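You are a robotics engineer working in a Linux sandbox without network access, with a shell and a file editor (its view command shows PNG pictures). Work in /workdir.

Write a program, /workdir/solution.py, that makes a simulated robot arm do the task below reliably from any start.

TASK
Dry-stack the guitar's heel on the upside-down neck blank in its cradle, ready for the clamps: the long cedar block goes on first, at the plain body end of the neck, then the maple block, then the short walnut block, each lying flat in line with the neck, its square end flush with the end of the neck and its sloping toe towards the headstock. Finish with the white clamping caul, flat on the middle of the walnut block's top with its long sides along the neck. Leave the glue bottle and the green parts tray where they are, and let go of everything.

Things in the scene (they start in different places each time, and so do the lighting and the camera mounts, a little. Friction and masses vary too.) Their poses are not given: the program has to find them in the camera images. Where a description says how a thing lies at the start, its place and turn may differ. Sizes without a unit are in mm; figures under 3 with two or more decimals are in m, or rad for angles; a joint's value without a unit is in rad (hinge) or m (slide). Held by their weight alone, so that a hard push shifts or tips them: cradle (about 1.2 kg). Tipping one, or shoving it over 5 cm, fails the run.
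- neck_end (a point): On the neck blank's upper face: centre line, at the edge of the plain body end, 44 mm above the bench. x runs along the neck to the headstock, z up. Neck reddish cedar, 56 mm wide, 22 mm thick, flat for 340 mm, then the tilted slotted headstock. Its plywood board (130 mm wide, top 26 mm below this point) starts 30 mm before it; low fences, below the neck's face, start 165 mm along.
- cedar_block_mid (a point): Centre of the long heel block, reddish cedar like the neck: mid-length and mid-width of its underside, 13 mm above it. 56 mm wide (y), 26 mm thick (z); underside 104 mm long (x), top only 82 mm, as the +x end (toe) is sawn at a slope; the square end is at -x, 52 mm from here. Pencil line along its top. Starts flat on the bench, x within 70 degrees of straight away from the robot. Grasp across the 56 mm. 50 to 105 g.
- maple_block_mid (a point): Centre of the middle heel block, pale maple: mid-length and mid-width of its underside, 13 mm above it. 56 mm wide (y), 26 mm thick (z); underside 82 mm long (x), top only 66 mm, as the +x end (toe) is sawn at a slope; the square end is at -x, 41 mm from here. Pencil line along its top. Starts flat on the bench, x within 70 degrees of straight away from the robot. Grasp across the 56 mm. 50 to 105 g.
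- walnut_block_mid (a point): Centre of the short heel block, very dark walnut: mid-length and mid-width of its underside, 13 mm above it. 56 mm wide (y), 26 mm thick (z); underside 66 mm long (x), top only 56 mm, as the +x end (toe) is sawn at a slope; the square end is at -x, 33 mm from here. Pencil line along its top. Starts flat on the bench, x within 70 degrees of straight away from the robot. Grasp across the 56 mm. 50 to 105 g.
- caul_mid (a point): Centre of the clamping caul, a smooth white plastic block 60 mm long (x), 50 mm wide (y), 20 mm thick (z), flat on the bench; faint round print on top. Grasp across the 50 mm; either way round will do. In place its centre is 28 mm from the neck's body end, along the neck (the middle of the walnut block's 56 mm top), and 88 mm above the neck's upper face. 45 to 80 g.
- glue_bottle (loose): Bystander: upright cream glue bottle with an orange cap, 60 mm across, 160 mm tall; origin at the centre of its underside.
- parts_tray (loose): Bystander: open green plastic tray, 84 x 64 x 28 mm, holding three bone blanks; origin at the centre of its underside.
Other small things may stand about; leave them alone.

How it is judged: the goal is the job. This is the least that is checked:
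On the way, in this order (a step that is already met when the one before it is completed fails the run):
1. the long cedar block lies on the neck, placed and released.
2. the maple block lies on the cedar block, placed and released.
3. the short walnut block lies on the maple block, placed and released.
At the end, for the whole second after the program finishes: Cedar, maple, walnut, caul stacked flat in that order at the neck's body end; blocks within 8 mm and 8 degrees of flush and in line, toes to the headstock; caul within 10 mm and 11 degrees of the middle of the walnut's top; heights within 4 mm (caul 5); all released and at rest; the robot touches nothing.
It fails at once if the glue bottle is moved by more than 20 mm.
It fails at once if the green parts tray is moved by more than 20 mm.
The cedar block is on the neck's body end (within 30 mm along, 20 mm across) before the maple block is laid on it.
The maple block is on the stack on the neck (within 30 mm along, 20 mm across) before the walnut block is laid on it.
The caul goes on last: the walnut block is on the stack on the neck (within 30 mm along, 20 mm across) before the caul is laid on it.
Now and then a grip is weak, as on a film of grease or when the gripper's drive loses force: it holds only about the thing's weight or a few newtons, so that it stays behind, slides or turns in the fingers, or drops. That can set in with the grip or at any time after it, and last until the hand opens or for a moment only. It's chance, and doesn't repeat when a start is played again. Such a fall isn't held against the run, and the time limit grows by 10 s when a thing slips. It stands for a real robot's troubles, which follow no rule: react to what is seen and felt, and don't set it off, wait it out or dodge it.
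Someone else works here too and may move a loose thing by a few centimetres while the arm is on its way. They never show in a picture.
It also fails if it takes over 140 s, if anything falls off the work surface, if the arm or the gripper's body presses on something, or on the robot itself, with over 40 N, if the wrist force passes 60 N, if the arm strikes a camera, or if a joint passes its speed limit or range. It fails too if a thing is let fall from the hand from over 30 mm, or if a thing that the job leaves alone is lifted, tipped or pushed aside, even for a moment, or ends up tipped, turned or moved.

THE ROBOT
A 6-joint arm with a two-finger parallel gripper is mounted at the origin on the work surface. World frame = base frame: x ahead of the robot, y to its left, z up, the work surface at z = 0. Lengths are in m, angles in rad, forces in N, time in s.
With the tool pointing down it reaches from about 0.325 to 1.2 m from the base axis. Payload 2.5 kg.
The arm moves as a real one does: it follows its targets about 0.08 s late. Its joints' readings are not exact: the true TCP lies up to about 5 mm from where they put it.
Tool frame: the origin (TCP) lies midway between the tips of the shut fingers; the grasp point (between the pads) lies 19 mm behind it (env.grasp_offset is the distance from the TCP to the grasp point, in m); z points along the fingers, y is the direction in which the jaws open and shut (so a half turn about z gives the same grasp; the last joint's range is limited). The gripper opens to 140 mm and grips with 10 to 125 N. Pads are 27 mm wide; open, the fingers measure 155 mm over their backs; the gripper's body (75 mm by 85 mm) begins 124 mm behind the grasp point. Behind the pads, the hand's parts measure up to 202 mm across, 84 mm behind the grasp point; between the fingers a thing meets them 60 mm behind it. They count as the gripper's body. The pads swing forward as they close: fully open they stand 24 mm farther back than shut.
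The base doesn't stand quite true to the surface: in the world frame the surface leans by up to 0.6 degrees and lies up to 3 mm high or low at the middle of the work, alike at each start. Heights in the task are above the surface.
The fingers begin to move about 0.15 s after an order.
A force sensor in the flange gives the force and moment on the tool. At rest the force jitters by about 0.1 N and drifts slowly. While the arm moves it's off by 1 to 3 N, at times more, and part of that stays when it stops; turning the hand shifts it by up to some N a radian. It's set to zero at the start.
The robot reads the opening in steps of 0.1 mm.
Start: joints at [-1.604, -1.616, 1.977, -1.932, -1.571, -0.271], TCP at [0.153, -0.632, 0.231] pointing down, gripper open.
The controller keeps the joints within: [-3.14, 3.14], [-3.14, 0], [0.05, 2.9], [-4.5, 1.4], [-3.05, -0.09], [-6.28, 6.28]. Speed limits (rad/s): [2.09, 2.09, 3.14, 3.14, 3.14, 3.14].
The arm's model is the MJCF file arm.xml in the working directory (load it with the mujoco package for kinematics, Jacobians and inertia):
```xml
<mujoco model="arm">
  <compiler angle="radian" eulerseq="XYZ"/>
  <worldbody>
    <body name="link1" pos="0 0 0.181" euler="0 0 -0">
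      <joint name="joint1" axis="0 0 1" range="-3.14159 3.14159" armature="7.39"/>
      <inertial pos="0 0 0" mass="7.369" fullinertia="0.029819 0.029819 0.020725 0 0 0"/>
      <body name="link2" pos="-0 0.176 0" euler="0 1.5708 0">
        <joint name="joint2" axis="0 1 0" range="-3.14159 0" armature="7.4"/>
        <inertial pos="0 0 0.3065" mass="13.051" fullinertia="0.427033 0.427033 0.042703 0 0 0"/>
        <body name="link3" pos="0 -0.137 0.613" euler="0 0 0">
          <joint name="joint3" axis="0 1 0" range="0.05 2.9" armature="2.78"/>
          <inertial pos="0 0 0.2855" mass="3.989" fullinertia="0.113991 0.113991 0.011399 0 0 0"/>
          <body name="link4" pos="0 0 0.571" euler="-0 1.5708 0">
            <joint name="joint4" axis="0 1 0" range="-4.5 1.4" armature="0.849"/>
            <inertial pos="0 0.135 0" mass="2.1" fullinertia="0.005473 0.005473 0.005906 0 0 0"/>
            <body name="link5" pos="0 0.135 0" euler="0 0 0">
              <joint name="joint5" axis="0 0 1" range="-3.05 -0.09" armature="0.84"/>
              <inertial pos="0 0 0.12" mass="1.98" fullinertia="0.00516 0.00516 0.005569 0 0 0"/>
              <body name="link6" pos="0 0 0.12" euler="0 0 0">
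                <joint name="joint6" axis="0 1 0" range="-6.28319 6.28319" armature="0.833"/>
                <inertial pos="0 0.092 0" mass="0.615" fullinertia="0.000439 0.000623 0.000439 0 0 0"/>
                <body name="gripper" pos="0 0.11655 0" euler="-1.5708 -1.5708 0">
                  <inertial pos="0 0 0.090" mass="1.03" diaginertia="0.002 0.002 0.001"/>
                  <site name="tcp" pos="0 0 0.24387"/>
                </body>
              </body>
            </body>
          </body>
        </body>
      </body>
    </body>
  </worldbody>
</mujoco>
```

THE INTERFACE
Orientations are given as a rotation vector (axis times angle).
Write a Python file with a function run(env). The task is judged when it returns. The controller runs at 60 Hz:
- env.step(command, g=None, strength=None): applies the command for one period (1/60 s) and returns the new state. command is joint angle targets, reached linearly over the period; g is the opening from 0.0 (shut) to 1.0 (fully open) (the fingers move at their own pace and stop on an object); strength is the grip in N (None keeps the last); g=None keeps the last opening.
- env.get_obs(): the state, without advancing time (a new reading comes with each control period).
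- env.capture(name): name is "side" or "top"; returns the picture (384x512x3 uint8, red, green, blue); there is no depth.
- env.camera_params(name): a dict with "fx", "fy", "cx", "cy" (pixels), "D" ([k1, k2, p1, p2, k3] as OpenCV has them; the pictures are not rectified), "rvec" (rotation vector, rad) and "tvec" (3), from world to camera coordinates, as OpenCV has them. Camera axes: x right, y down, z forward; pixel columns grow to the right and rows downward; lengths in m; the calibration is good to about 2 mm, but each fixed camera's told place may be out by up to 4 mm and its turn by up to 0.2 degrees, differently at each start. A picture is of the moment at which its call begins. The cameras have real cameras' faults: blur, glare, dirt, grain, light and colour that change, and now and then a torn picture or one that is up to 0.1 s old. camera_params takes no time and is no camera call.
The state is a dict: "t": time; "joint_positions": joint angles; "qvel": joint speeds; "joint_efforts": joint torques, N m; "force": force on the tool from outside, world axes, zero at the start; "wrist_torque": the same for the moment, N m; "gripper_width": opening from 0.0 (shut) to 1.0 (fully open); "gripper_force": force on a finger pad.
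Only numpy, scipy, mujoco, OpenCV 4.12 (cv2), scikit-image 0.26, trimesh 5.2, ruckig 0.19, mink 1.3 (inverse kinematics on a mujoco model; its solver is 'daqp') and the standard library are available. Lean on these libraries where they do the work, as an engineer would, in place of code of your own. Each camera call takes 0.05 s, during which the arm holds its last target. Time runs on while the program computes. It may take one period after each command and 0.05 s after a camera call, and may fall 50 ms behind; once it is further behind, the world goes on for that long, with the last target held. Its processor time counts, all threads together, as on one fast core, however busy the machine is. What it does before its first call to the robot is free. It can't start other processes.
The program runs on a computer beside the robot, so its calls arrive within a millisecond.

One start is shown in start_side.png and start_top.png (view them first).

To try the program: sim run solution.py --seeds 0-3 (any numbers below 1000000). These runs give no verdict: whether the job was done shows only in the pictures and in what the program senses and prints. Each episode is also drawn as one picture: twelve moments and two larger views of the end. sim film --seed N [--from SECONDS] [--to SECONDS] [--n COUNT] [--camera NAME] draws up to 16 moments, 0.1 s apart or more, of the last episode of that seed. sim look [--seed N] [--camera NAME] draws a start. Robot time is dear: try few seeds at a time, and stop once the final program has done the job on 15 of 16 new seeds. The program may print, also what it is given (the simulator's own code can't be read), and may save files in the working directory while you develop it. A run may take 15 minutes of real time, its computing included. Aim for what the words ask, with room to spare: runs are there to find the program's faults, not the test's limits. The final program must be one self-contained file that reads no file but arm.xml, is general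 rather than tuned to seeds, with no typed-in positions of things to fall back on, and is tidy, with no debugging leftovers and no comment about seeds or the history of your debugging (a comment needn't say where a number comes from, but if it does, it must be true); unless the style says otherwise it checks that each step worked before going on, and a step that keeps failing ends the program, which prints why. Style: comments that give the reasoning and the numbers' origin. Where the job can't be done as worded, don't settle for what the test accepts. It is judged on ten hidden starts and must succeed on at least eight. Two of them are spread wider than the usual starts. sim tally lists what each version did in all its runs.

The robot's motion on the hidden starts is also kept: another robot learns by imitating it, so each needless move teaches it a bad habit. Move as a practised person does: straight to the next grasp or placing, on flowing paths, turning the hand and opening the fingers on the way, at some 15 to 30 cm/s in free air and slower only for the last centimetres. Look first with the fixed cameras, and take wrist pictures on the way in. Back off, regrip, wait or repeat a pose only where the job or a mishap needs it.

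View /workdir/start_side.png

View /workdir/start_top.png

```bash
cd /workdir; ls -la; cat arm.xml | head -5; sim --help; sim run --help; sim look --help; sim film --help; nproc
```

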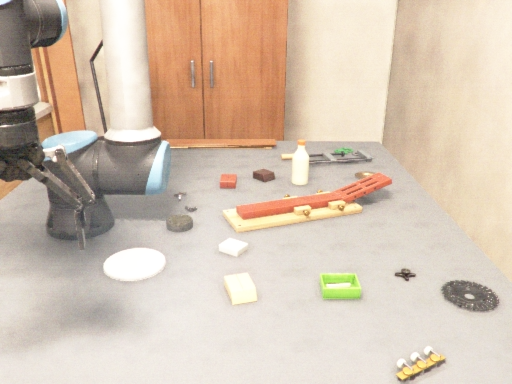

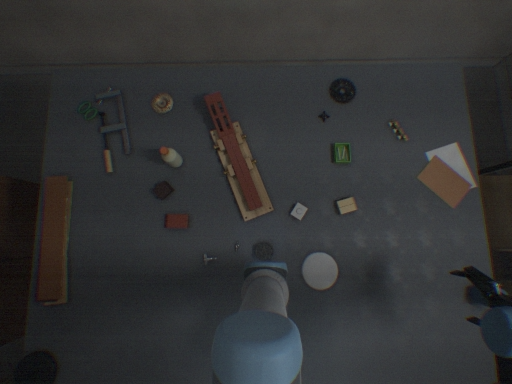

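```text
total 536
drwxr-xr-x  3 agent agent   4096 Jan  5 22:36 .
drwxr-xr-x 23 root  root    4096 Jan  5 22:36 ..
-rw-r--r--  1 agent agent   1916 Jan  1  1970 arm.xml
drwxr-xr-x  2 agent agent   4096 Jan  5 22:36 pics
-rw-r--r--  1 agent agent 283158 Jan  1  1970 start_side.png
-rw-r--r--  1 agent agent 244997 Jan  1  1970 start_top.png
<mujoco model="arm">
  <compiler angle="radian" eulerseq="XYZ"/>
  <worldbody>
    <body name="link1" pos="0 0 0.181" euler="0 0 -0">
      <joint name="joint1" axis="0 0 1" range="-3.14159 3.14159" armature="7.39"/>
usage: sim [-h] {run,look,film,tally} ...

positional arguments:
  {run,look,film,tally}

options:
  -h, --help            show this help message and exit
usage: sim run [-h] [--seeds SEEDS] [--film] program

positional arguments:
  program

options:
  -h, --help     show this help message and exit
  --seeds SEEDS
  --film
usage: sim look [-h] [--seed SEED] [--camera CAMERA]

options:
  -h, --help       show this help message and exit
  --seed SEED
  --camera CAMERA
usage: sim film [-h] [--seed SEED] [--from START] [--to STOP] [--n N]
                [--camera CAMERA]

options:
  -h, --help       show this help message and exit
  --seed SEED
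  --from START
  --to STOP
  --n N
  --camera CAMERA
4
```

```bash
cd /workdir; mkdir -p data; cat > grab.py <<'E'
import numpy as np, pickle, time, os
def run(env):
    d={'obs':env.get_obs()}
    for c in ('top','side'):
        d[c+'_p']=env.camera_params(c)
        d[c]=[]
    for i in range(6):
        for c in ('top','side'):
            d[c].append(env.capture(c))
    print(d['obs'],d['top_p'],d['side_p'],env.grasp_offset,[a for a in dir(env) if a[0]!='_'])
    pickle.dump(d,open('data/g_%d.pkl'%int(time.time()*1000),'wb'))
E
time sim run grab.py --seeds 0-3; ls data pics; time sim look --seed 5; sim tally
```

```text
seed 0: ran (1.9 s)
  peaks (forces smoothed over 0.04 s; joint_speed as a share of its limit): {'wrist_N': 0.03, 'joint_speed': 0.0}
  printed:
    {'t': 0.0, 'joint_positions': array([-1.60400516, -1.61630274,  1.97740993, -1.93189803, -1.57079937,
           -0.27101343]), 'qvel': array([ 3.45380999e-04, -2.84329734e-04, -1.08597438e-03, -7.20571037e-04,
           -9.28101379e-04,  1.34694716e-05]), 'joint_efforts': array([-3.33646924e-01, -3.97830894e+01, -4.48064692e+01, -4.31441511e+00,
           -1.36066212e-02,  9.79494539e-03]), 'force': array([0., 0., 0.]), 'wrist_torque': array([-8.70385650e-05, -1.22466042e-03,  7.40809822e-04]), 'gripper_force': 0.0, 'gripper_width': 1.0003285714285715} {'fx': 281.38666666666666, 'fy': 281.38666666666666, 'cx': 259.21200000000005, 'cy': 188.0546666666667, 'D': array([0., 0., 0., 0., 0.]), 'rvec': array([ 2.13552947, -2.14841047,  0.16185528]), 'tvec': array([-0.00430336,  0.53478598,  1.11786492])} {'fx': 487.46666666666664, 'fy': 487.46666666666664, 'cx': 261.68666666666667, 'cy': 202.38, 'D': array([-0.0038,  0.    ,  0.    ,  0.    ,  0.    ]), 'rvec': array([ 1.94768265, -0.03680428,  0.04819709]), 'tvec': array([-0.53656847,  0.05471371,  1.4088339 ])} 0.0188 ['IKError', 'camera_params', 'capture', 'get_obs', 'grasp_offset', 'step']
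seed 1: ran (1.9 s)
  peaks (forces smoothed over 0.04 s; joint_speed as a share of its limit): {'wrist_N': 0.03, 'joint_speed': 0.0}
  printed:
    {'t': 0.0, 'joint_positions': array([-1.60399876, -1.61629688,  1.97740101, -1.93190439, -1.57079756,
           -0.27099651]), 'qvel': array([-0.00042052,  0.00025558, -0.00092262, -0.00030571,  0.00120317,
            0.00097986]), 'joint_efforts': array([-3.28280327e-01, -3.98155411e+01, -4.47942208e+01, -4.31073991e+00,
            1.37403624e-02,  2.29416401e-02]), 'force': array([0., 0., 0.]), 'wrist_torque': array([0.01419451, 0.00946246, 0.00534865]), 'gripper_force': 0.0, 'gripper_width': 1.0003285714285715} {'fx': 281.38666666666666, 'fy': 281.38666666666666, 'cx': 259.21200000000005, 'cy': 188.0546666666667, 'D': array([0., 0., 0., 0., 0.]), 'rvec': array([ 2.11449874, -2.15882978,  0.16726186]), 'tvec': array([0.01422378, 0.53100723, 1.1391972 ])} {'fx': 487.46666666666664, 'fy': 487.46666666666664, 'cx': 261.68666666666667, 'cy': 202.38, 'D': array([-0.0038,  0.    ,  0.    ,  0.    ,  0.    ]), 'rvec': array([ 1.95882454, -0.07255731,  0.02142585]), 'tvec': array([-0.52976985,  0.0770036 ,  1.40265796])} 0.0188 ['IKError', 'camera_params', 'capture', 'get_obs', 'grasp_offset', 'step']
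seed 2: ran (1.9 s)
  peaks (forces smoothed over 0.04 s; joint_speed as a share of its limit): {'wrist_N': 0.03, 'joint_speed': 0.0}
  printed:
    {'t': 0.0, 'joint_positions': array([-1.60399016, -1.61629666,  1.97740513, -1.93189862, -1.57080452,
           -0.27099138]), 'qvel': array([-0.00055864, -0.00043593,  0.00072748,  0.00013999,  0.0006665 ,
           -0.00080092]), 'joint_efforts': array([-3.33558021e-01, -3.98373556e+01, -4.48074363e+01, -4.31490846e+00,
           -1.13610669e-02, -1.79305977e-02]), 'force': array([0., 0., 0.]), 'wrist_torque': array([-0.0002179 ,  0.00206215,  0.00155506]), 'gripper_force': 0.0, 'gripper_width': 1.0003285714285715} {'fx': 281.38666666666666, 'fy': 281.38666666666666, 'cx': 259.21200000000005, 'cy': 188.0546666666667, 'D': array([0., 0., 0., 0., 0.]), 'rvec': array([ 2.166867  , -2.13654584,  0.19131639]), 'tvec': array([-0.01508716,  0.53521662,  1.14531366])} {'fx': 487.46666666666664, 'fy': 487.46666666666664, 'cx': 261.68666666666667, 'cy': 202.38, 'D': array([-0.0038,  0.    ,  0.    ,  0.    ,  0.    ]), 'rvec': array([ 1.97911878, -0.04892246,  0.05567893]), 'tvec': array([-0.54660836,  0.0528715 ,  1.40389336])} 0.0188 ['IKError', 'camera_params', 'capture', 'get_obs', 'grasp_offset', 'step']
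seed 3: ran (1.9 s)
  peaks (forces smoothed over 0.04 s; joint_speed as a share of its limit): {'wrist_N': 0.03, 'joint_speed': 0.0}
  printed:
    {'t': 0.0, 'joint_positions': array([-1.60399636, -1.61629781,  1.97739874, -1.93189935, -1.57078895,
           -0.27099988]), 'qvel': array([-0.00074104,  0.00061372,  0.00014437,  0.00036046, -0.0002234 ,
           -0.00054083]), 'joint_efforts': array([-3.54270901e-01, -3.98740060e+01, -4.48130116e+01, -4.28714414e+00,
            3.17039315e-04, -3.65303594e-03]), 'force': array([0., 0., 0.]), 'wrist_torque': array([-0.01117455,  0.00175024,  0.00851864]), 'gripper_force': 0.0, 'gripper_width': 1.0003285714285715} {'fx': 281.38666666666666, 'fy': 281.38666666666666, 'cx': 259.21200000000005, 'cy': 188.0546666666667, 'D': array([0., 0., 0., 0., 0.]), 'rvec': array([ 2.17428908, -2.12588026,  0.12111206]), 'tvec': array([0.00835377, 0.51663866, 1.15729073])} {'fx': 487.46666666666664, 'fy': 487.46666666666664, 'cx': 261.68666666666667, 'cy': 202.38, 'D': array([-0.0038,  0.    ,  0.    ,  0.    ,  0.    ]), 'rvec': array([ 1.94936488, -0.04311411,  0.05076261]), 'tvec': array([-0.52157822,  0.06152404,  1.38703638])} 0.0188 ['IKError', 'camera_params', 'capture', 'get_obs', 'grasp_offset', 'step']
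4 run
data:
g_1799188582024.pkl
g_1799188582260.pkl
g_1799188582303.pkl
g_1799188582348.pkl

pics:
picture: /workdir/pics/look_1.png
version 1, grab.py: 4 runs, on seeds 0-3; peak wrist force 0 N, highest fall 0 mm, largest shift of a thing to be left alone 0 mm
The program as it stands hasn't run.

real	0m6.510s
user	0m0.035s
sys	0m0.000s

real	0m2.188s
user	0m0.022s
sys	0m0.008s
```

```bash
cd /workdir; i=0; for f in $(ls data/g_*); do mv $f data/s$i.pkl; i=$((i+1)); done; cat > v.py <<'E'
import pickle,cv2,numpy as np,sys
rows=[]
for s in sys.argv[1:]:
    d=pickle.load(open(f'data/s{s}.pkl','rb'))
    print(d['top_p']['tvec'])
    for c in ('top','side'):
        p=d[c+'_p'];R=cv2.Rodrigues(p['rvec'])[0];print(c,-R.T@p['tvec'],[round(x.mean(),1) for x in d[c]], np.std(np.array(d[c],float),0).mean())
    rows.append(np.hstack([d['top'][0],d['side'][0]]))
im=np.vstack([np.hstack(rows[i:i+2]) for i in range(0,len(rows),2)])
cv2.imwrite('v.png',im[...,::-1])
E
python v.py 0 1 2 3
```

View /workdir/v.png

View /workdir/pics/look_1.png

```text
[0.00835377 0.51663866 1.15729073]
top [0.36723279 0.00253834 1.21302958] [np.float64(114.7), np.float64(106.9), np.float64(115.2), np.float64(98.3), np.float64(99.6), np.float64(99.7)] 7.152943546069541
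side [ 0.44319599 -1.29203592  0.57785767] [np.float64(96.7), np.float64(96.7), np.float64(96.6), np.float64(96.6), np.float64(96.7), np.float64(96.7)] 1.2342278445959625
[-0.01508716  0.53521662  1.14531366]
top [0.35291373 0.0186586  1.21389109] [np.float64(73.9), np.float64(73.9), np.float64(75.0), np.float64(82.4), np.float64(73.9), np.float64(73.8)] 4.463459805996576
side [ 0.45903903 -1.29738377  0.61528138] [np.float64(100.2), np.float64(100.2), np.float64(100.2), np.float64(100.2), np.float64(100.2), np.float64(100.2)] 1.0881879778984478
[0.01422378 0.53100723 1.1391972 ]
top [0.3434278  0.00124386 1.2091307 ] [np.float64(83.7), np.float64(92.5), np.float64(83.7), np.float64(94.8), np.float64(83.7), np.float64(86.7)] 4.547246012315122
side [ 0.46266633 -1.299151    0.59344887] [np.float64(130.2), np.float64(129.9), np.float64(129.8), np.float64(130.0), np.float64(130.3), np.float64(130.2)] 2.6622675731663605
[-0.00430336  0.53478598  1.11786492]
top [ 0.35948551 -0.00817471  1.18589202] [np.float64(121.8), np.float64(111.2), np.float64(127.1), np.float64(111.2), np.float64(114.1), np.float64(114.5)] 5.860594216652143
side [ 0.46360331 -1.31397396  0.57814935] [np.float64(107.5), np.float64(107.5), np.float64(107.5), np.float64(107.5), np.float64(107.5), np.float64(107.5)] 1.0532179092707443
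```

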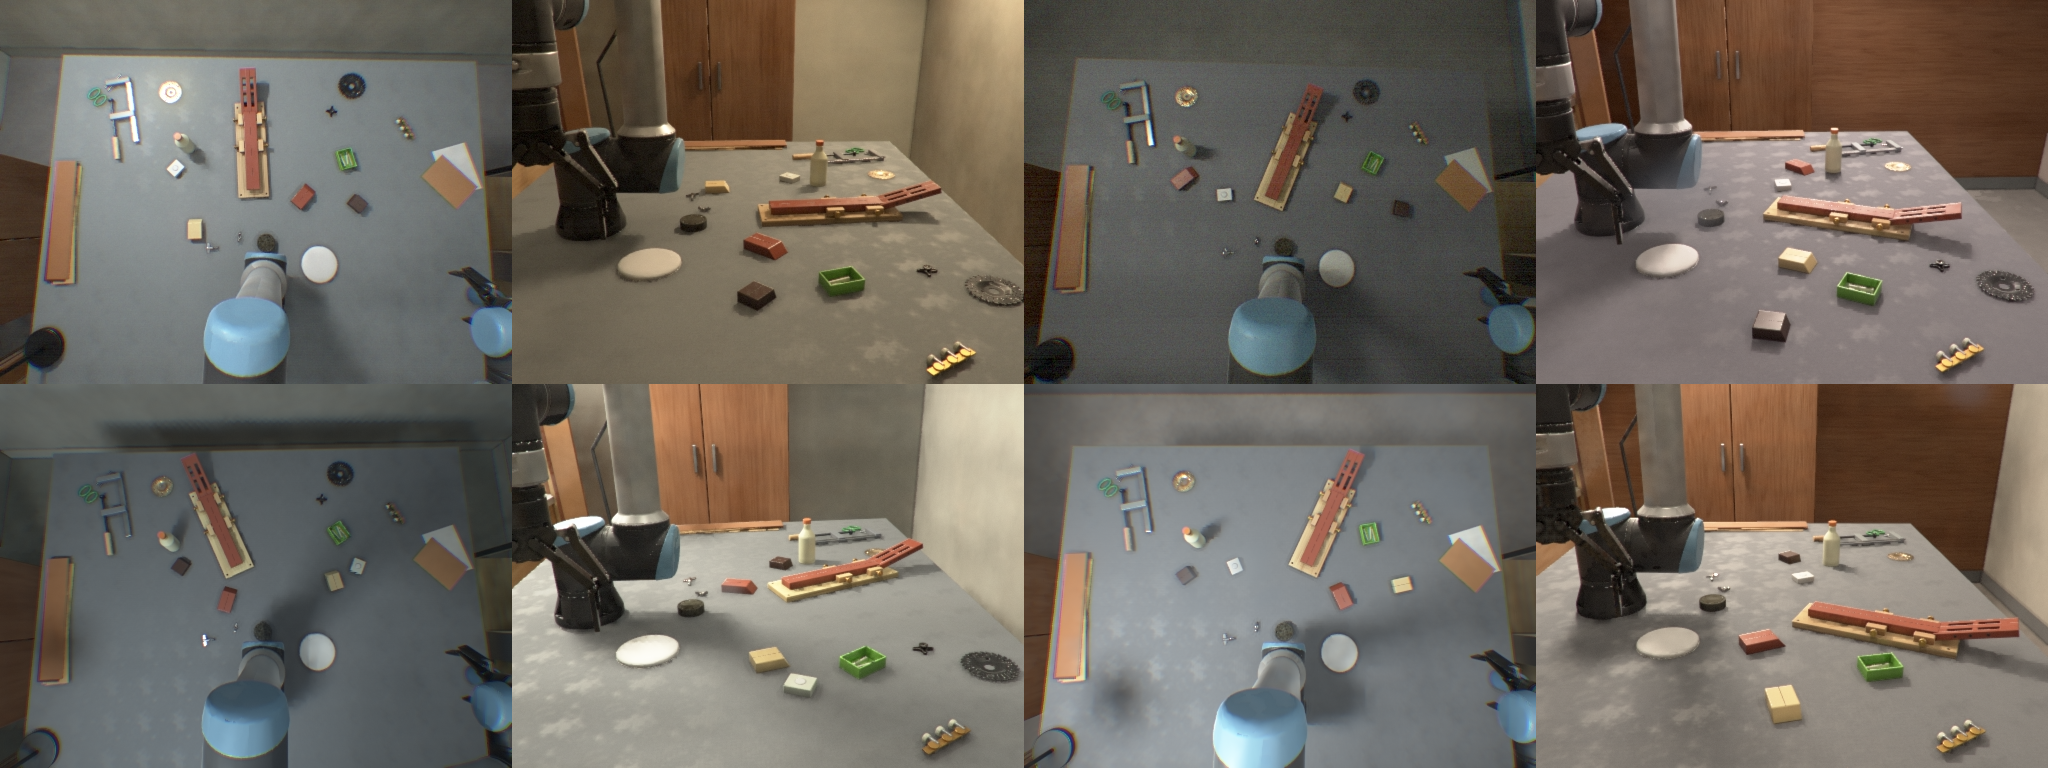

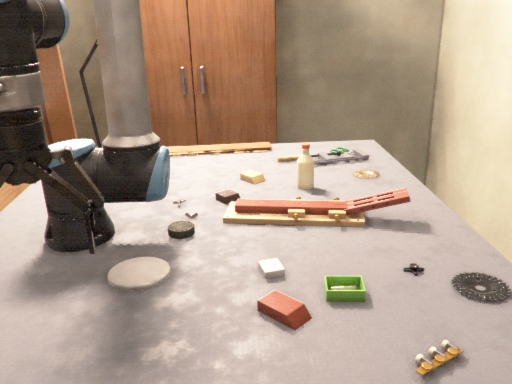

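```bash
cd /workdir; cd data; mv s0.pkl t; mv s3.pkl s0.pkl; mv t s3.pkl; mv s1.pkl t; mv s2.pkl s1.pkl; mv t s2.pkl; cd ..; cat > z.py <<'E'
import pickle,cv2,numpy as np,sys
rows=[]
for s in sys.argv[1:]:
    d=pickle.load(open(f'data/s{s}.pkl','rb'))
    a=d['top'][0][100:250,160:400]; b=d['side'][0][165:315,190:430]
    rows.append(cv2.resize(np.hstack([a,b]),None,fx=4,fy=4,interpolation=cv2.INTER_CUBIC))
cv2.imwrite('v.png',np.vstack(rows)[...,::-1])
E
python z.py 3 2
```

View /workdir/v.png

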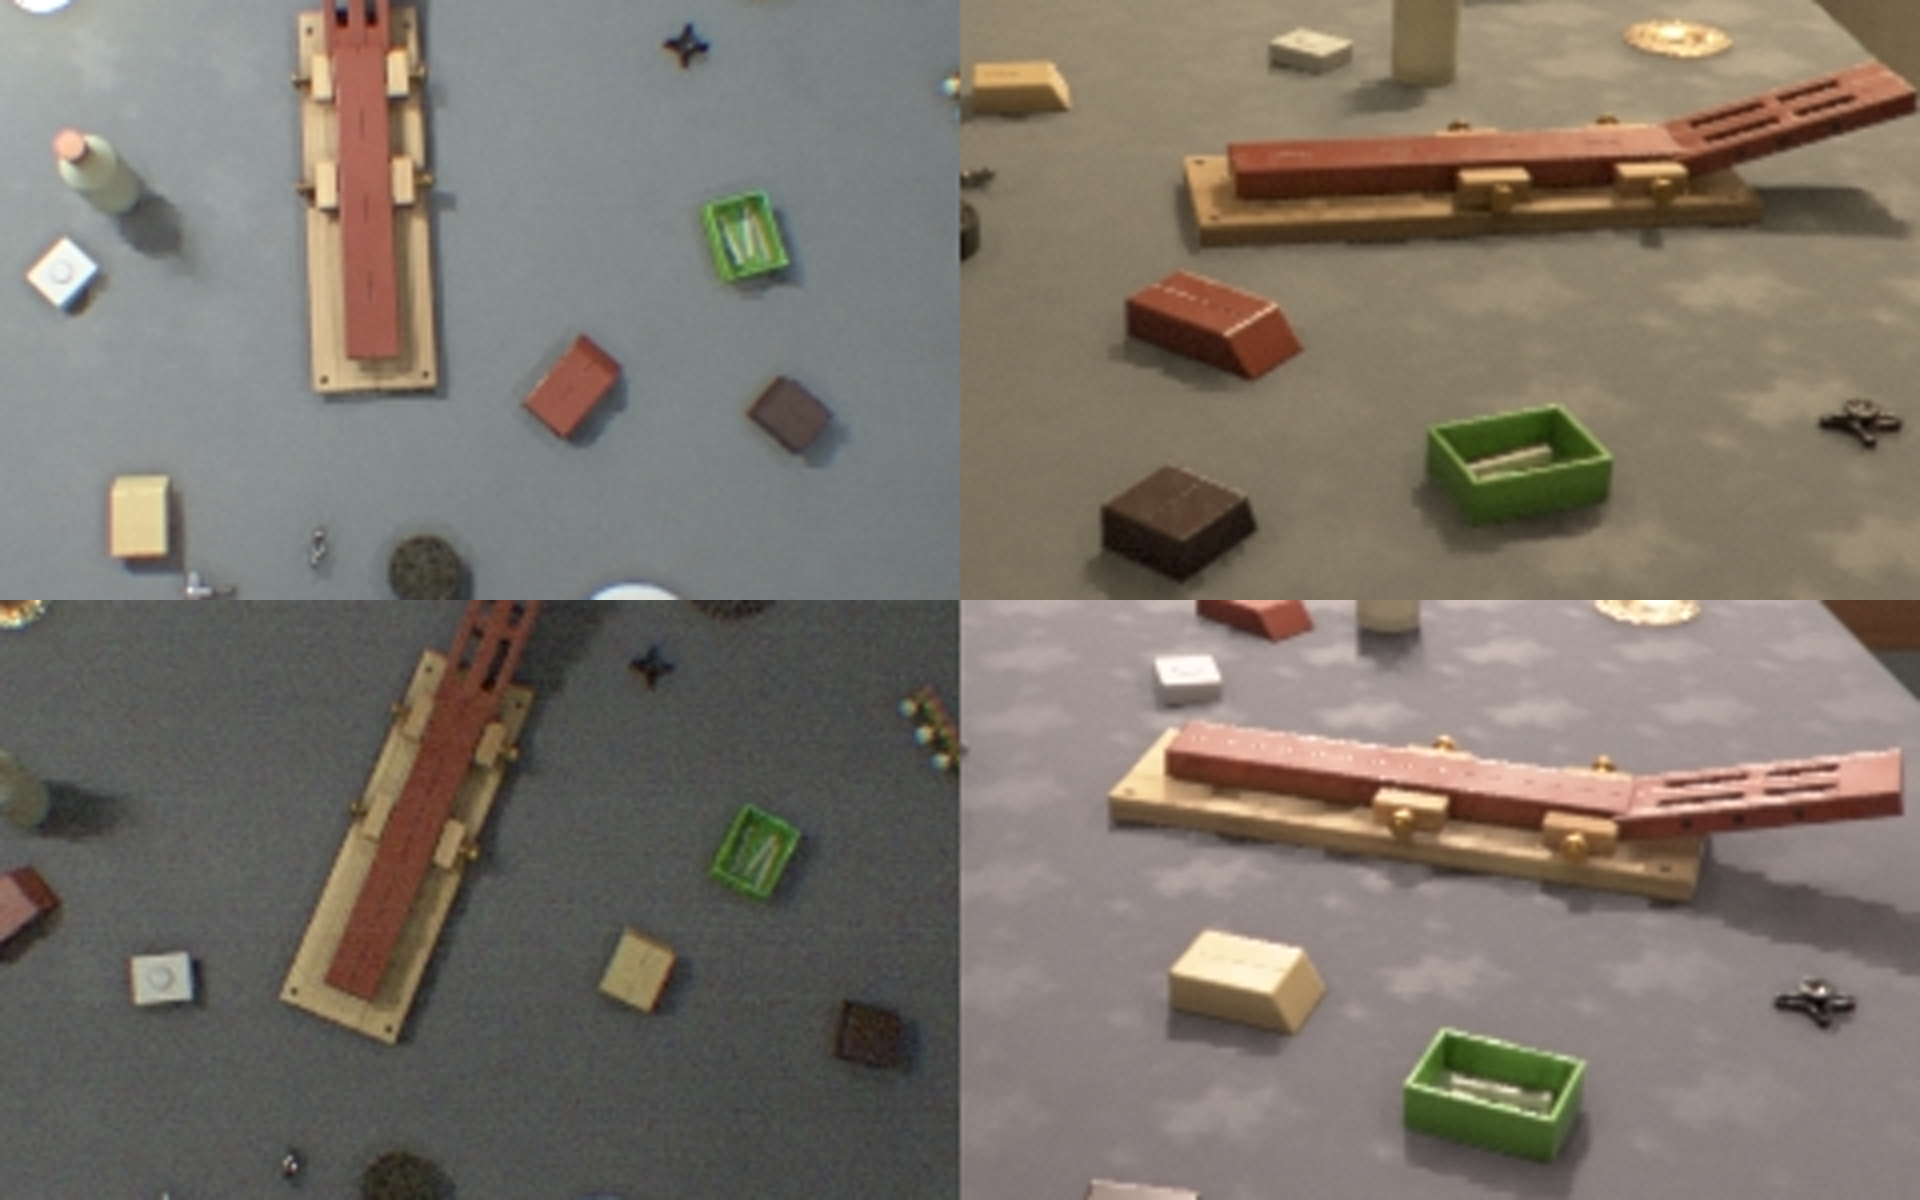

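```bash
cd /workdir; cat > grab.py <<'E'
import numpy as np, pickle
def run(env):
    d={'obs':env.get_obs()}
    for c in ('top','side'):
        d[c+'_p']=env.camera_params(c)
        d[c]=[]
    for i in range(3):
        for c in ('top','side'):
            d[c].append(env.capture(c))
    n='data/g_%d.pkl'%int(abs(d['top_p']['tvec'][2])*1e9)
    print('FILE',n)
    pickle.dump(d,open(n,'wb'))
E
sim run grab.py --seeds 4-27 | awk '/^seed/{s=$2; sub(":","",s)} /FILE/{system("mv "$2" data/s"s".pkl")}'; ls data
cat > v.py <<'E'
import pickle,cv2,numpy as np,sys
for c,sl in (('top',np.s_[50:290,100:430]),('side',np.s_[110:350,130:460])):
    ims=[pickle.load(open(f'data/s{s}.pkl','rb'))[c][0][sl] for s in range(4,28)]
    cv2.imwrite(f'v_{c}.png',np.vstack([np.hstack(ims[i:i+6]) for i in range(0,24,6)])[...,::-1])
E
python v.py
```

View /workdir/v_top.png

View /workdir/v_side.png

```text
s0.pkl
s1.pkl
s10.pkl
s11.pkl
s12.pkl
s13.pkl
s14.pkl
s15.pkl
s16.pkl
s17.pkl
s18.pkl
s19.pkl
s2.pkl
s20.pkl
s21.pkl
s22.pkl
s23.pkl
s24.pkl
s25.pkl
s26.pkl
s27.pkl
s3.pkl
s4.pkl
s5.pkl
s6.pkl
s7.pkl
s8.pkl
s9.pkl
```

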